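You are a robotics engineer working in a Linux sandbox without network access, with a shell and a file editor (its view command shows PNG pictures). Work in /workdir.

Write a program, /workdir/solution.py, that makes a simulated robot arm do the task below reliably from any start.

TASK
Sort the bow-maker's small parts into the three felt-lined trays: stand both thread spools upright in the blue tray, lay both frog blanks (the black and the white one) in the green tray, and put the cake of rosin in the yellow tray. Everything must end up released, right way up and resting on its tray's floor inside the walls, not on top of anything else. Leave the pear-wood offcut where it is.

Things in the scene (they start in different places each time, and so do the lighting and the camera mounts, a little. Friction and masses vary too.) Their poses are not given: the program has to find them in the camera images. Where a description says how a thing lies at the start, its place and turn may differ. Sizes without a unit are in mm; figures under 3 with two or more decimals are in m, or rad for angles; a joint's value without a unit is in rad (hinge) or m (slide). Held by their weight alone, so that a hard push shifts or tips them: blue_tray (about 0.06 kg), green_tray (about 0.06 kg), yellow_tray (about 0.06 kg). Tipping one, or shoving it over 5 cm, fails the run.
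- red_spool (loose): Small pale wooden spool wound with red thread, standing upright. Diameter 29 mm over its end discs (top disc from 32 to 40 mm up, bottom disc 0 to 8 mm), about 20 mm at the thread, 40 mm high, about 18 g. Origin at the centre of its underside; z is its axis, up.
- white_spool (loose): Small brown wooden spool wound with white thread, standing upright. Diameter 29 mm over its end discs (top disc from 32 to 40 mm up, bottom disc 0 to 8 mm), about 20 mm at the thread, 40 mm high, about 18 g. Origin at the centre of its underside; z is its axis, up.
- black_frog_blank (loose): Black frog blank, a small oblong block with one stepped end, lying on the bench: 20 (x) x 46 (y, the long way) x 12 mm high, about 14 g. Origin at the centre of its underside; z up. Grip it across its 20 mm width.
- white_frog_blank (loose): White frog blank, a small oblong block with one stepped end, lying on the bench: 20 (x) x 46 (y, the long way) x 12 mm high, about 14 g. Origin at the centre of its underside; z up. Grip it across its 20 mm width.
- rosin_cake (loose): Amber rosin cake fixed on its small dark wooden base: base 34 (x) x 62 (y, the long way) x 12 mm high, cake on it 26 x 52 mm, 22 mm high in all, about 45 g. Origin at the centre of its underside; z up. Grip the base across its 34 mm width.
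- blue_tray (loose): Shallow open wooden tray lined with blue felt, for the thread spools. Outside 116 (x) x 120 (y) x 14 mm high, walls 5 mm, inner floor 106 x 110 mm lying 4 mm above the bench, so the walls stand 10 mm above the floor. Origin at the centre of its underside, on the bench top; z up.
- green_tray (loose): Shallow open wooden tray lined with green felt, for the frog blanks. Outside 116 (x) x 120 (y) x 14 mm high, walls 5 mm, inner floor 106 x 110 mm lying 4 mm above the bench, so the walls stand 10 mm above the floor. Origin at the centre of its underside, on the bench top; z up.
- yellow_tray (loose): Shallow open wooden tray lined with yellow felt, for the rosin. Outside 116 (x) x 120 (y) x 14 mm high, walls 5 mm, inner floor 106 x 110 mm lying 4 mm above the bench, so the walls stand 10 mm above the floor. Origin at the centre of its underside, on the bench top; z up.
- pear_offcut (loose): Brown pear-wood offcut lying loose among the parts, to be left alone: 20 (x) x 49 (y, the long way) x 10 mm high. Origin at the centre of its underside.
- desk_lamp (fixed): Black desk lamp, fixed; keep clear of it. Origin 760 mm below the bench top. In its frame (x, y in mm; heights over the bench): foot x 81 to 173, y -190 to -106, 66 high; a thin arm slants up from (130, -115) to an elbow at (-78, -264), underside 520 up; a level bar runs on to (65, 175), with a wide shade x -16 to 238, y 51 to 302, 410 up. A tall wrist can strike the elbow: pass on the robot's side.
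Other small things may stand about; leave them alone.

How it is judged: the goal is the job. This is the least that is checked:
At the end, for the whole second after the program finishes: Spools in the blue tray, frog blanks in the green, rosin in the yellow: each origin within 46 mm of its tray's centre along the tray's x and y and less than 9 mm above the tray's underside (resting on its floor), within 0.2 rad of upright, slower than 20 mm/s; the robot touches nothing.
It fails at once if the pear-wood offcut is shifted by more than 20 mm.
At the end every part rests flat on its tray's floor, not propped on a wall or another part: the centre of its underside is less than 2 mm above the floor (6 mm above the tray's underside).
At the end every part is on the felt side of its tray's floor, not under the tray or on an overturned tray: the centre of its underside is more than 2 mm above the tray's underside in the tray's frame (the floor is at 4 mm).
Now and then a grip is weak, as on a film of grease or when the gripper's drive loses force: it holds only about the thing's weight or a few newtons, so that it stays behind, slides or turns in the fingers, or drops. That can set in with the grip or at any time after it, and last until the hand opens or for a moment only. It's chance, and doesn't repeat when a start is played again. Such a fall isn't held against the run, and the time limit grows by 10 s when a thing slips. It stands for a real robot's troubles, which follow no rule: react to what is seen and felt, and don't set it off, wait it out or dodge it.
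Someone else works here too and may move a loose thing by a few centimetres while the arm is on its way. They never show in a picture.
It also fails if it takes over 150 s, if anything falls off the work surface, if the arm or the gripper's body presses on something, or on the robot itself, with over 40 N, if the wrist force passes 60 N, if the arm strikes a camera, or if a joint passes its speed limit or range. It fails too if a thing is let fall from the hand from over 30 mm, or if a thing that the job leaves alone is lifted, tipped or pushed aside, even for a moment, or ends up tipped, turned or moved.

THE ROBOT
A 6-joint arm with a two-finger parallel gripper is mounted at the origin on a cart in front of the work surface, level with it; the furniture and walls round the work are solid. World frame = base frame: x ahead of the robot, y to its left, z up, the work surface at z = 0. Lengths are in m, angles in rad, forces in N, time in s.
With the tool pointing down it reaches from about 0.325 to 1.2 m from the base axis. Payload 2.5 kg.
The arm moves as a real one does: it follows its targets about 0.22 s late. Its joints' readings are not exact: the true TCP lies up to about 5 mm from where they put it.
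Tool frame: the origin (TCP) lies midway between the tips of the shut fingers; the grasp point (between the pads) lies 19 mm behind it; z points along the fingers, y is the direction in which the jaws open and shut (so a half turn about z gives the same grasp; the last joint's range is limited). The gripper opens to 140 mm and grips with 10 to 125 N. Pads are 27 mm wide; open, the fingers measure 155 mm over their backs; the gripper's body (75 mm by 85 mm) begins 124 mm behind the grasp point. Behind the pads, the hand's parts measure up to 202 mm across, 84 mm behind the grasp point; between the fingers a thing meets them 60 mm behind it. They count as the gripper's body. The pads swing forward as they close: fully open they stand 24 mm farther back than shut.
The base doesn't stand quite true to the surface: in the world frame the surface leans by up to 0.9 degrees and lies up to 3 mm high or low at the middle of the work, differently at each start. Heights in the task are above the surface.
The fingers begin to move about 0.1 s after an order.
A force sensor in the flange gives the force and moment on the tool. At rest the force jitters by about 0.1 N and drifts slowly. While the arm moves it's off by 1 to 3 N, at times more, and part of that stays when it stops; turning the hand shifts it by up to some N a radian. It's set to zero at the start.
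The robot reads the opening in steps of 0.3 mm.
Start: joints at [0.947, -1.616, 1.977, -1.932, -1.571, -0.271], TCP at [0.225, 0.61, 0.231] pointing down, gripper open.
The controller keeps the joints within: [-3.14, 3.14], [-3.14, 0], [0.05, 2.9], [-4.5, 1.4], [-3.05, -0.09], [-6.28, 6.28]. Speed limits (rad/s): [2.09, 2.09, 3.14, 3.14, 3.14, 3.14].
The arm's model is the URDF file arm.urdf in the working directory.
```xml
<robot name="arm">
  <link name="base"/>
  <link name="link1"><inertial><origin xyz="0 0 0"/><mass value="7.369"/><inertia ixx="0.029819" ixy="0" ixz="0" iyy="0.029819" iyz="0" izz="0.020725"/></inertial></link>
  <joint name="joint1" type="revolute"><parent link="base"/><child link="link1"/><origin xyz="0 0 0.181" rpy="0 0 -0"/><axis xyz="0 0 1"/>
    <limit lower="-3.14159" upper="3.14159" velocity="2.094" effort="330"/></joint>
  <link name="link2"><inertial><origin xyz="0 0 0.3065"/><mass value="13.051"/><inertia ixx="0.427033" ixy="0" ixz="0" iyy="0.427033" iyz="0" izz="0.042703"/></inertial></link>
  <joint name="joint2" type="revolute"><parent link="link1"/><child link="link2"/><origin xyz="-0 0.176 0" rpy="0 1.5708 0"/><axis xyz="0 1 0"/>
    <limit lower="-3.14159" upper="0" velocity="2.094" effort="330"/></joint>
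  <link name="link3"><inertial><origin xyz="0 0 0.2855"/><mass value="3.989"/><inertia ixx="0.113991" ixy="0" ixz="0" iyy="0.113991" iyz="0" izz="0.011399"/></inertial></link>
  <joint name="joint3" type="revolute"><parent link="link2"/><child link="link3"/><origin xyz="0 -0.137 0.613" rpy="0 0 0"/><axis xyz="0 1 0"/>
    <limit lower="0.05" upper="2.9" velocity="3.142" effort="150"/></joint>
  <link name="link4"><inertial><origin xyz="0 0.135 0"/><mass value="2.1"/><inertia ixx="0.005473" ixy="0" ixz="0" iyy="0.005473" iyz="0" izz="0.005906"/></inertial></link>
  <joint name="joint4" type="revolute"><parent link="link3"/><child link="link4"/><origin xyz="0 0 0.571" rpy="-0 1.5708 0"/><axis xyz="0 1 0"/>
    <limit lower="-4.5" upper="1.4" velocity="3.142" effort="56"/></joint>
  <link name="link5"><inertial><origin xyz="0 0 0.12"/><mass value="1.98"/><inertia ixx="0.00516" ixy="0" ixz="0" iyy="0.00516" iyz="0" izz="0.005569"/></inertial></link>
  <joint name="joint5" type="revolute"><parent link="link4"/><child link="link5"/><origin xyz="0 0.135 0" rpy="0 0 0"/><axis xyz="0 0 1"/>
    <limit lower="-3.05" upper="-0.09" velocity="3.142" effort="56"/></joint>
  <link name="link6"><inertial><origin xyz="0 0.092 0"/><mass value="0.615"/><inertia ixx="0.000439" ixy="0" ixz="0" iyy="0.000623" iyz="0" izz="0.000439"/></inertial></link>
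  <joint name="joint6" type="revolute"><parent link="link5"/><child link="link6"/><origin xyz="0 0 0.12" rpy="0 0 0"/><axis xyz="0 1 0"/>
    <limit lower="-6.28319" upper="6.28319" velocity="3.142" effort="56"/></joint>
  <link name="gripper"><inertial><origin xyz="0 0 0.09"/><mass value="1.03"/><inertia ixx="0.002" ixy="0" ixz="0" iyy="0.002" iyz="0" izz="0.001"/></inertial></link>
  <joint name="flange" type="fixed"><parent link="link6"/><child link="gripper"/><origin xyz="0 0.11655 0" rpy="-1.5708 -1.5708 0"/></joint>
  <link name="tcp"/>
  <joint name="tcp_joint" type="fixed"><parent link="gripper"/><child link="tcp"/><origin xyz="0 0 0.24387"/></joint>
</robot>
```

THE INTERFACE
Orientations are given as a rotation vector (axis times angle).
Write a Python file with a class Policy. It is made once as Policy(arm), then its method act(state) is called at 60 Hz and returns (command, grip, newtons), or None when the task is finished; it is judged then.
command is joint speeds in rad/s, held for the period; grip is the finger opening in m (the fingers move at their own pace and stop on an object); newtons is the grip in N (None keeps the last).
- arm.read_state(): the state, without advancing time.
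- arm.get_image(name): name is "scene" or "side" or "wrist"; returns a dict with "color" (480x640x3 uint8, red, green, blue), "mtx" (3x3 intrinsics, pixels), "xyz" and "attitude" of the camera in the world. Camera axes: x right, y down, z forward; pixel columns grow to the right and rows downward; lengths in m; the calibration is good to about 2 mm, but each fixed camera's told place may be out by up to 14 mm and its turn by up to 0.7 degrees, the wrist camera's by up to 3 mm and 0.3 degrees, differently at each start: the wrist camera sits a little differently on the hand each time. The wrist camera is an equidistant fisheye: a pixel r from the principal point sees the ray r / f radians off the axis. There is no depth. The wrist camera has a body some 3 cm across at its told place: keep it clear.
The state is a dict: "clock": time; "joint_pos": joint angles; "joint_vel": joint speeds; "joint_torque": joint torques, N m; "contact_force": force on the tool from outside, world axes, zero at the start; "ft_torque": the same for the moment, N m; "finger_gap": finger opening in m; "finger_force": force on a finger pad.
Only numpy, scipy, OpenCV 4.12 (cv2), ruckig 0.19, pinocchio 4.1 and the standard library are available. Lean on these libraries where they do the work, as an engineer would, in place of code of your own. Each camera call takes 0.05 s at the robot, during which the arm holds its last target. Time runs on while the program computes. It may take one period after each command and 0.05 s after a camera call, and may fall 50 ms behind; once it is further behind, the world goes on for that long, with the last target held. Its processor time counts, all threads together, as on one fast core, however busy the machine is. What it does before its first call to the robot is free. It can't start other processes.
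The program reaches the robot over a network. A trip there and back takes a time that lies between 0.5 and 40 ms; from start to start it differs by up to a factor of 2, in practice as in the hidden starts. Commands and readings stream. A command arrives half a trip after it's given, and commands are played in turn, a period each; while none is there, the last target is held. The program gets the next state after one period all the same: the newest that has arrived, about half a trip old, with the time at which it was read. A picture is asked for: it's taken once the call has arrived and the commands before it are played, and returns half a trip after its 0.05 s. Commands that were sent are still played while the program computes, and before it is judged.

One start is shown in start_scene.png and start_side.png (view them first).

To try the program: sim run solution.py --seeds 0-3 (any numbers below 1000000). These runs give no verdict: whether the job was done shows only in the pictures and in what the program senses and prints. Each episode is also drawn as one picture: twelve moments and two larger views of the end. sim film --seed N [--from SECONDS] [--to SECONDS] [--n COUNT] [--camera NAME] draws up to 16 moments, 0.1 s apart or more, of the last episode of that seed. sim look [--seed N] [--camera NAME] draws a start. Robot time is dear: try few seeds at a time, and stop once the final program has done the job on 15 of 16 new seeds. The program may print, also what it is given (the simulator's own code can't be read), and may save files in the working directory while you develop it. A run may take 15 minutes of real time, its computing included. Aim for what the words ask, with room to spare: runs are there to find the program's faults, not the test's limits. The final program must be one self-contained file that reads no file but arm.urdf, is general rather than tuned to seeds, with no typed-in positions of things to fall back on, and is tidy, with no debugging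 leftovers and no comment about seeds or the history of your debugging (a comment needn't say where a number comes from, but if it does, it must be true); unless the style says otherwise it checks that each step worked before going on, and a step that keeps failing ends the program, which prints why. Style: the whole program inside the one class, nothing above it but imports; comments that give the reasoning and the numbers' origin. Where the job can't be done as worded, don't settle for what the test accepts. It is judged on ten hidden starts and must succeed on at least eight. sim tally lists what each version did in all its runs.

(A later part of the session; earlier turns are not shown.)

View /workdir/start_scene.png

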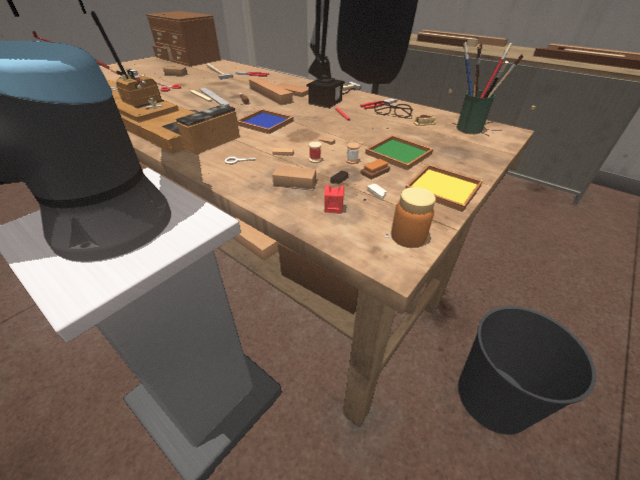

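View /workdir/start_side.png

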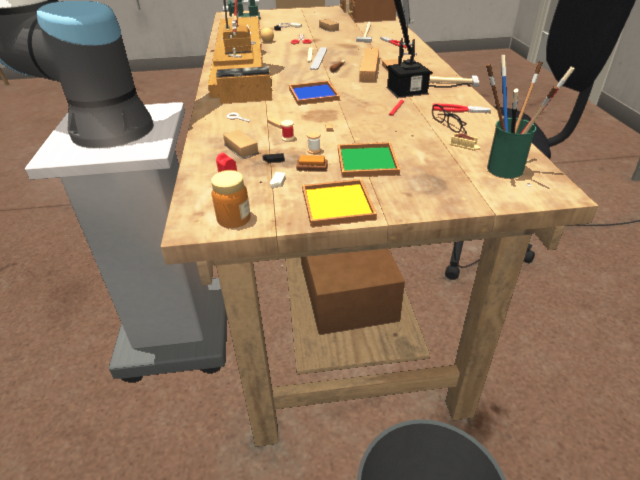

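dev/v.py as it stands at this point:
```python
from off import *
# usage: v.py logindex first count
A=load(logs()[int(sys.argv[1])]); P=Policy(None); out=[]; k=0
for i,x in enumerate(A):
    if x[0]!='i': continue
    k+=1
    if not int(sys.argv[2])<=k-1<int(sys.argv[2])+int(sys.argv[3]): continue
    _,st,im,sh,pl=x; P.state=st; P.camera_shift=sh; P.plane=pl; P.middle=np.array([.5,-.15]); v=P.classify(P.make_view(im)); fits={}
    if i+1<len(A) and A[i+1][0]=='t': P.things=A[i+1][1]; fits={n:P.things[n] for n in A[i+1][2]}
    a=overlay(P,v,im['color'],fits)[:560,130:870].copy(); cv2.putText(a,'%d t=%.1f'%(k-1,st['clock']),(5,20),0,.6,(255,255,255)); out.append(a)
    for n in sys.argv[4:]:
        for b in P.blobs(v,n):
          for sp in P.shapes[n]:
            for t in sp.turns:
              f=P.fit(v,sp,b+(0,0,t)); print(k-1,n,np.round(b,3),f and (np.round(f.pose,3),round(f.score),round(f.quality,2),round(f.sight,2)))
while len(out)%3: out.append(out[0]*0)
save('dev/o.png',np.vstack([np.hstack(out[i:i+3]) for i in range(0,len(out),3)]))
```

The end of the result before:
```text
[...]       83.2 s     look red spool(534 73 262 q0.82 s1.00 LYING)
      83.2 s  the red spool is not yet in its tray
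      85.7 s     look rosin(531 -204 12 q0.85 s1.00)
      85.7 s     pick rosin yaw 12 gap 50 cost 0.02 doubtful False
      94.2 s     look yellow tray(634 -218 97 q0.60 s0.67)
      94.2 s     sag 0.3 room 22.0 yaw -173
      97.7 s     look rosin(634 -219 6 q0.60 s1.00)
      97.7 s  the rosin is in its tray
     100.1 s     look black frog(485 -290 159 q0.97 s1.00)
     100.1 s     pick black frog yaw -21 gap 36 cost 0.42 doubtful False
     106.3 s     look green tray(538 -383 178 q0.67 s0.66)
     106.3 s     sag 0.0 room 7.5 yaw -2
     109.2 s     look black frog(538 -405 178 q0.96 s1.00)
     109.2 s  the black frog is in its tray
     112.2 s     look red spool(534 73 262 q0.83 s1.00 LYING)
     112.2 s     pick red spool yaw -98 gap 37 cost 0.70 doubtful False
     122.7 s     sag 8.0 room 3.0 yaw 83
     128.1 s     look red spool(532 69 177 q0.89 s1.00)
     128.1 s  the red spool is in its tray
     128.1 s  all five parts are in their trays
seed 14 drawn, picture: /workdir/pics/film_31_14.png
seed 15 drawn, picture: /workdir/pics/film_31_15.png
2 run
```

```bash
cd /workdir; python3 dev/v.py -2 18 9; sim film --seed 14 --from 20.9 --to 21.7 --n 8 --camera wrist; sim film --seed 15 --from 21.5 --to 22.3 --n 8 --camera wrist; ls -t pics | head -2; python3 -c "
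import cv2,glob,os,numpy as np
f=sorted(glob.glob('pics/part*'),key=os.path.getmtime)[-2:]; cv2.imwrite('dev/o2.png',np.vstack([cv2.imread(x) for x in f]))"
```

View /workdir/dev/o.png

View /workdir/dev/o2.png

```text
picture: /workdir/pics/part_1_14.png
picture: /workdir/pics/part_2_15.png
part_2_15.png
part_1_14.png
```

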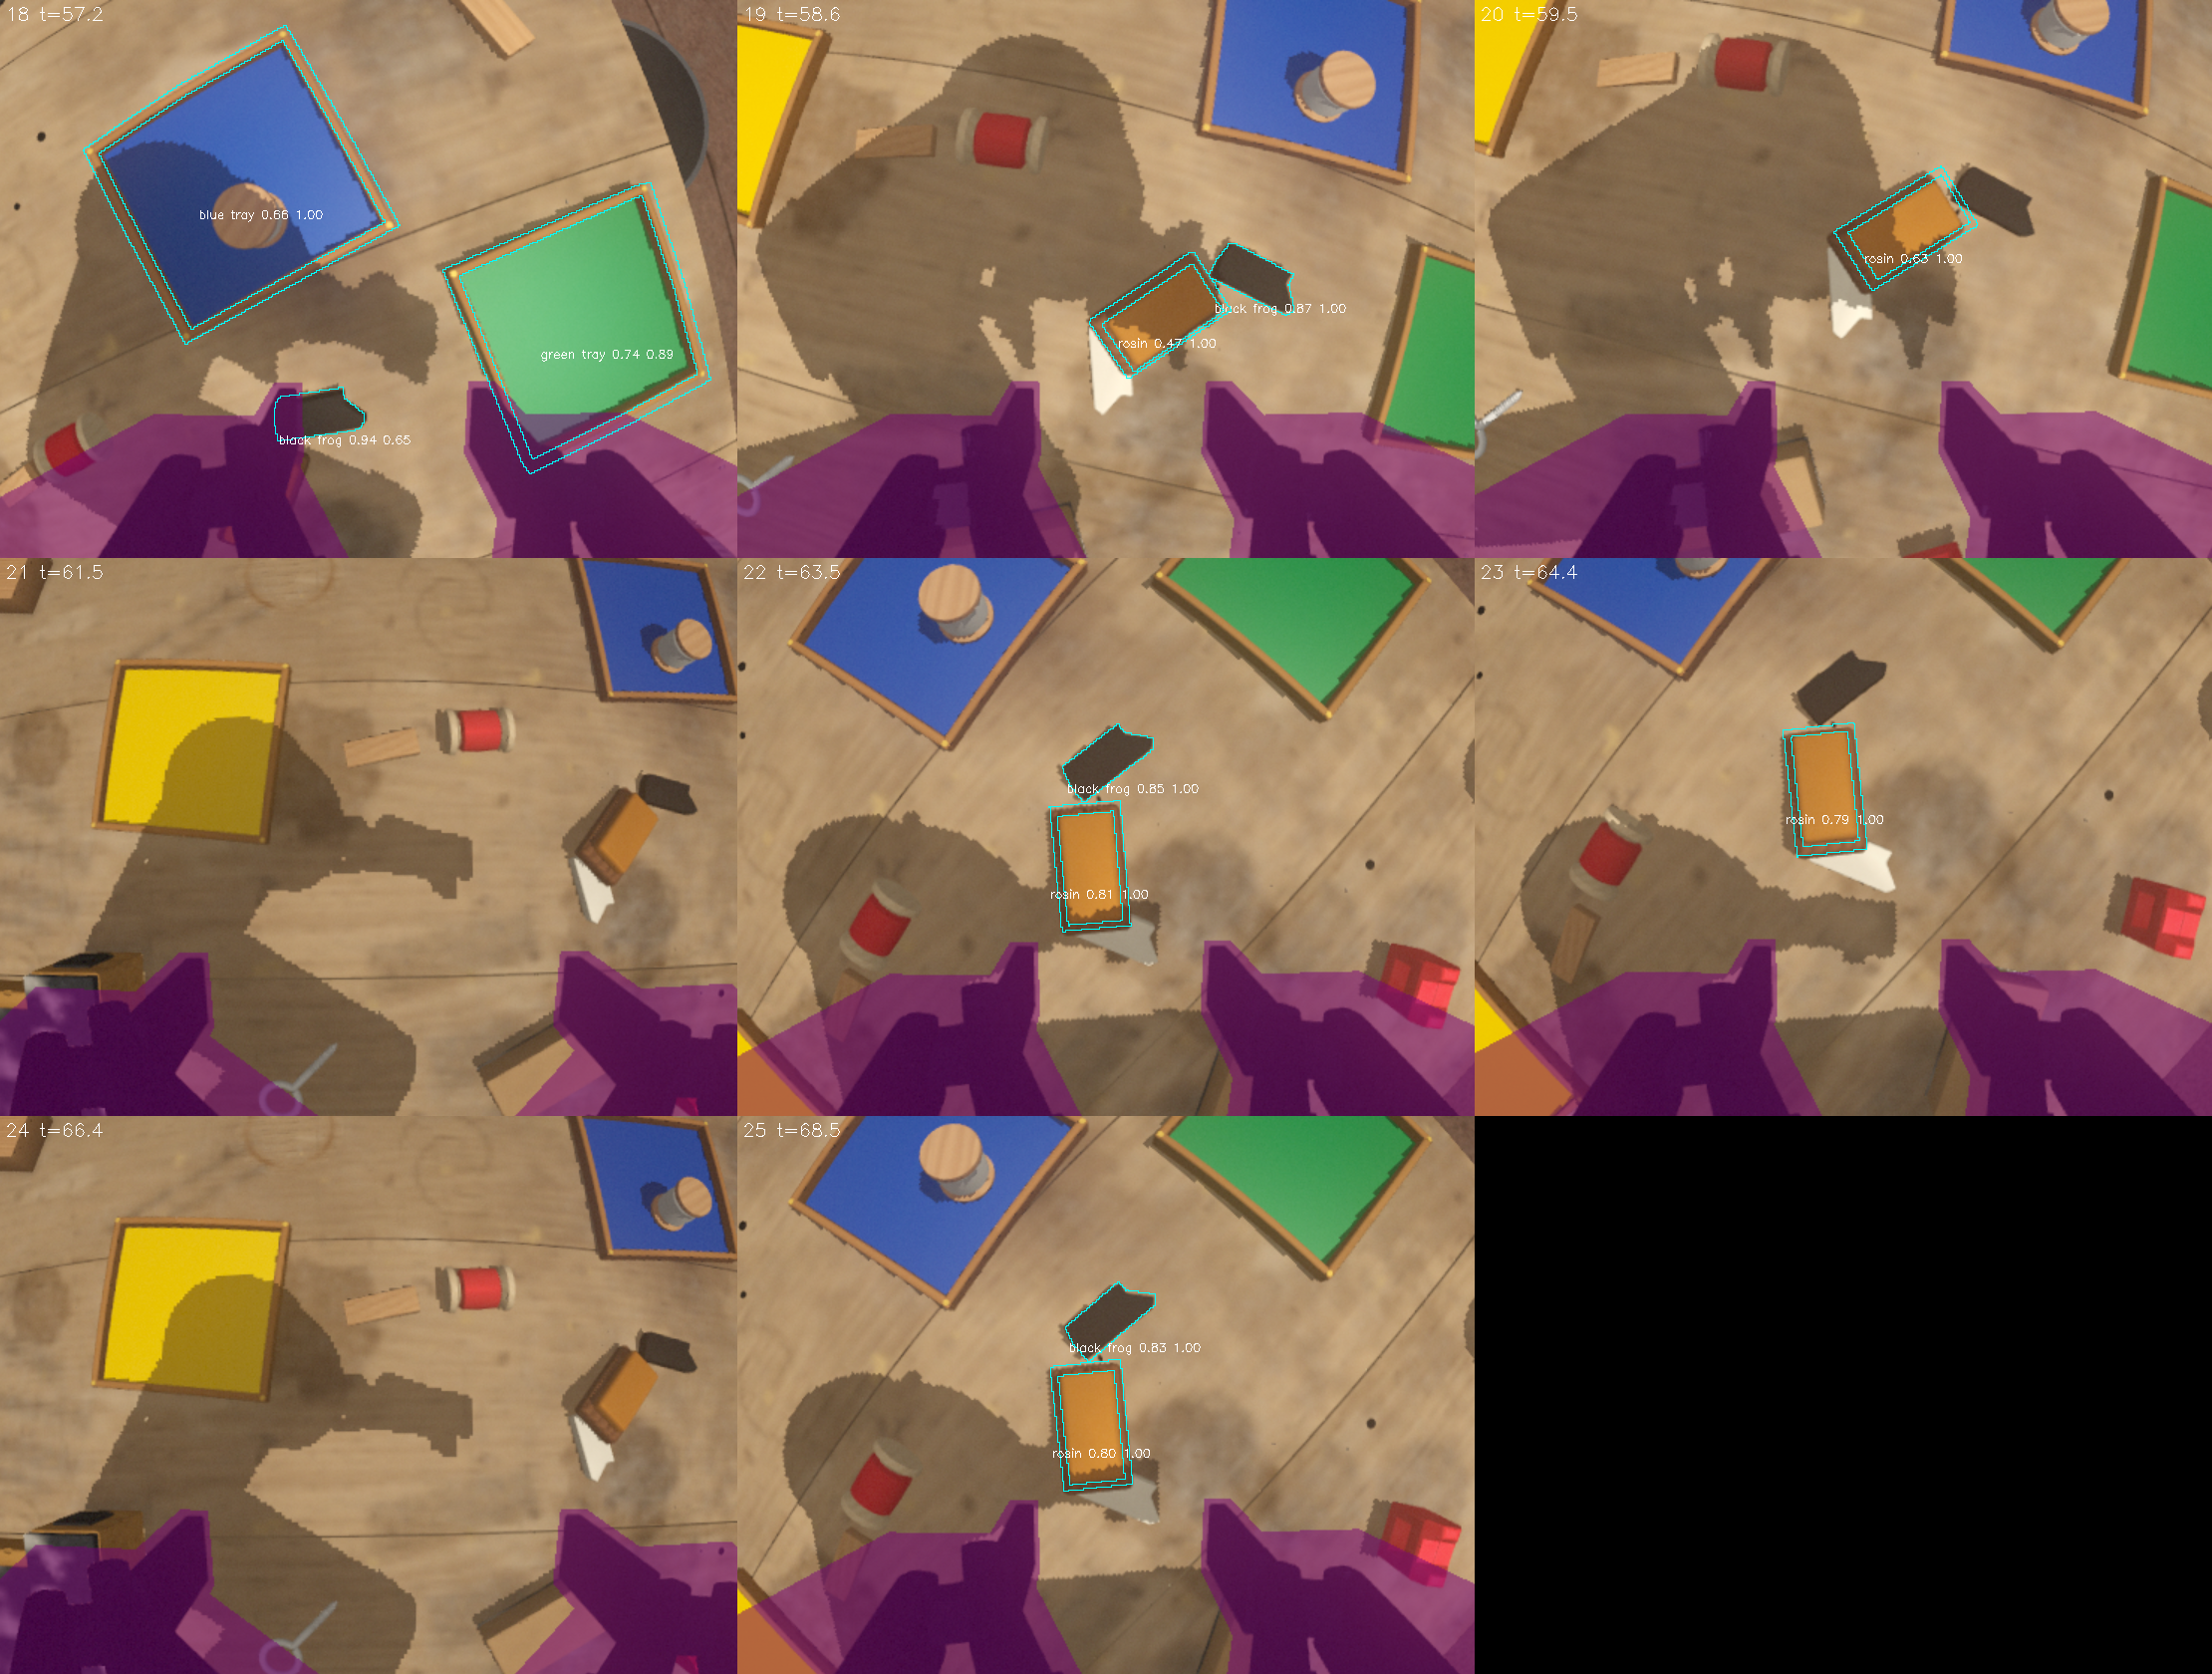

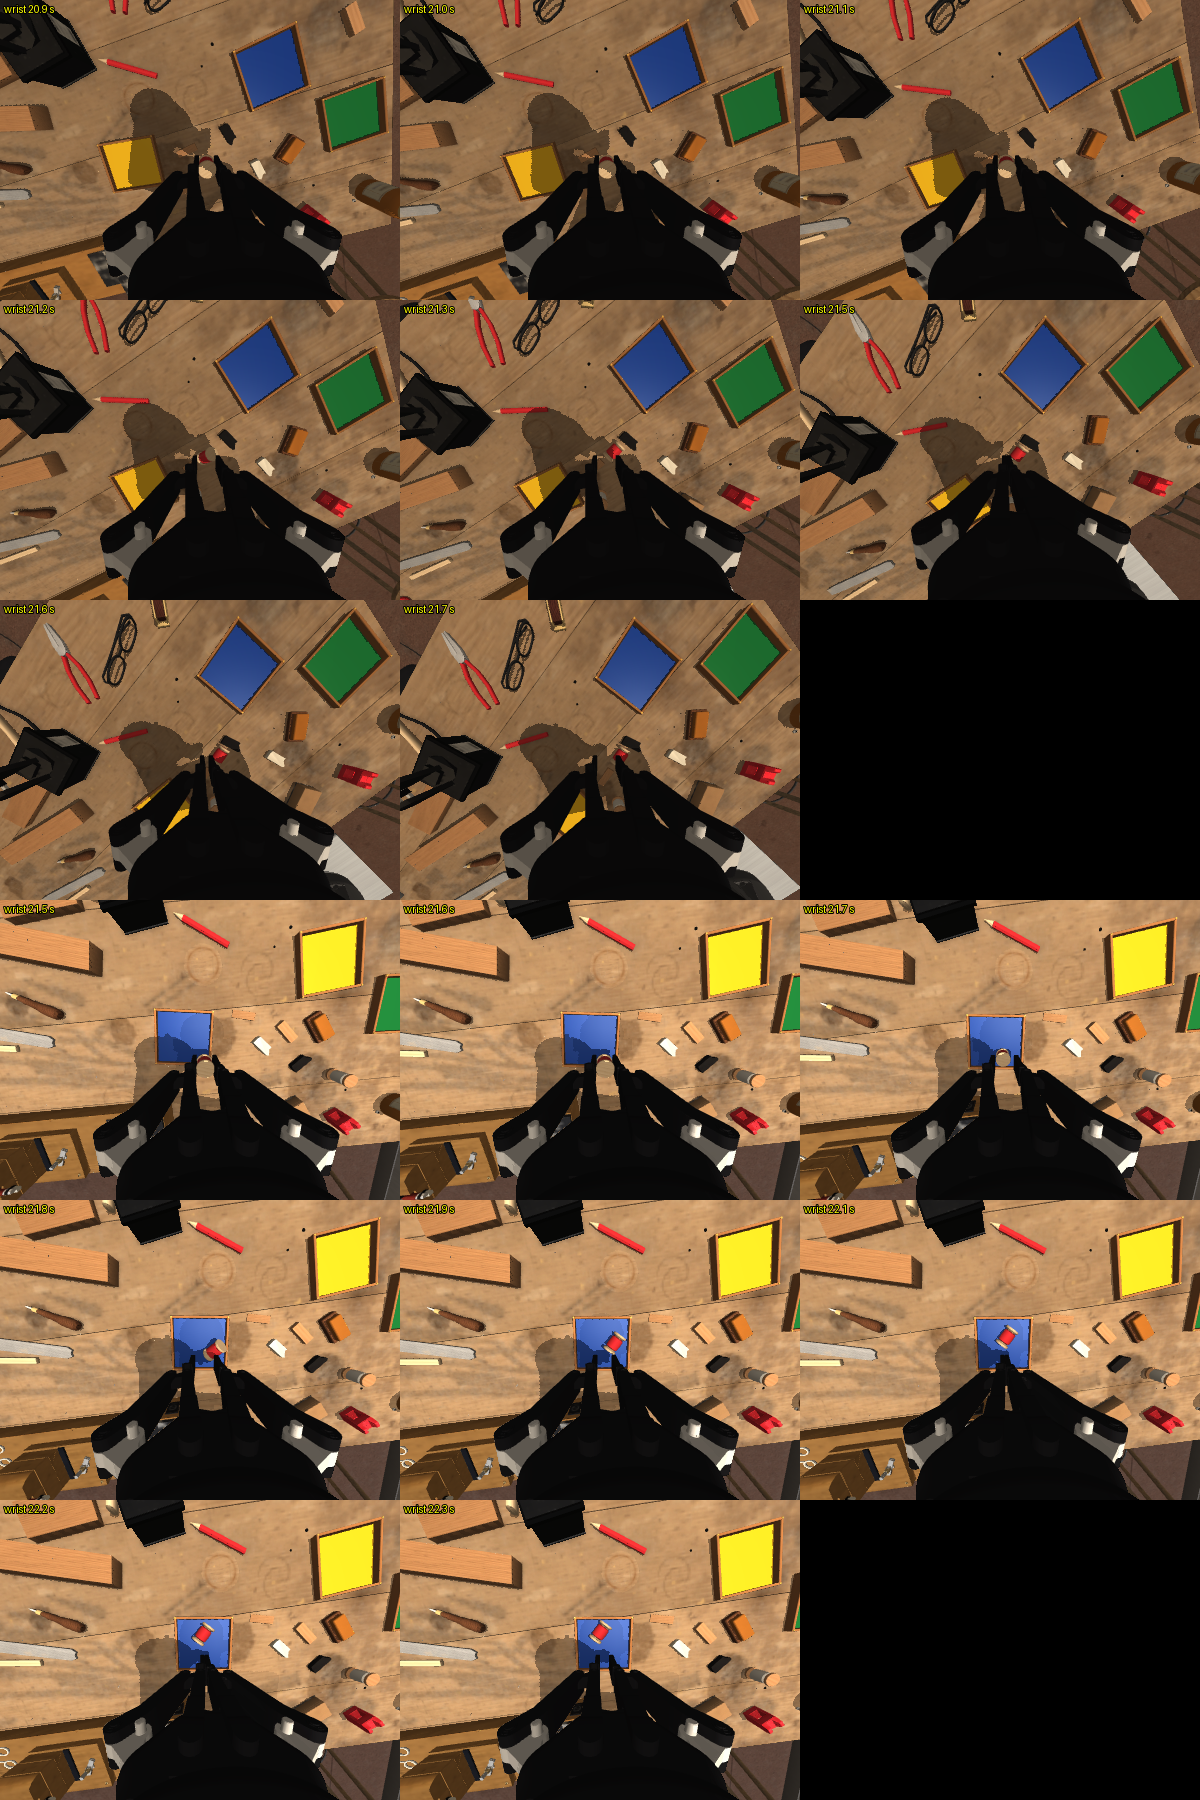

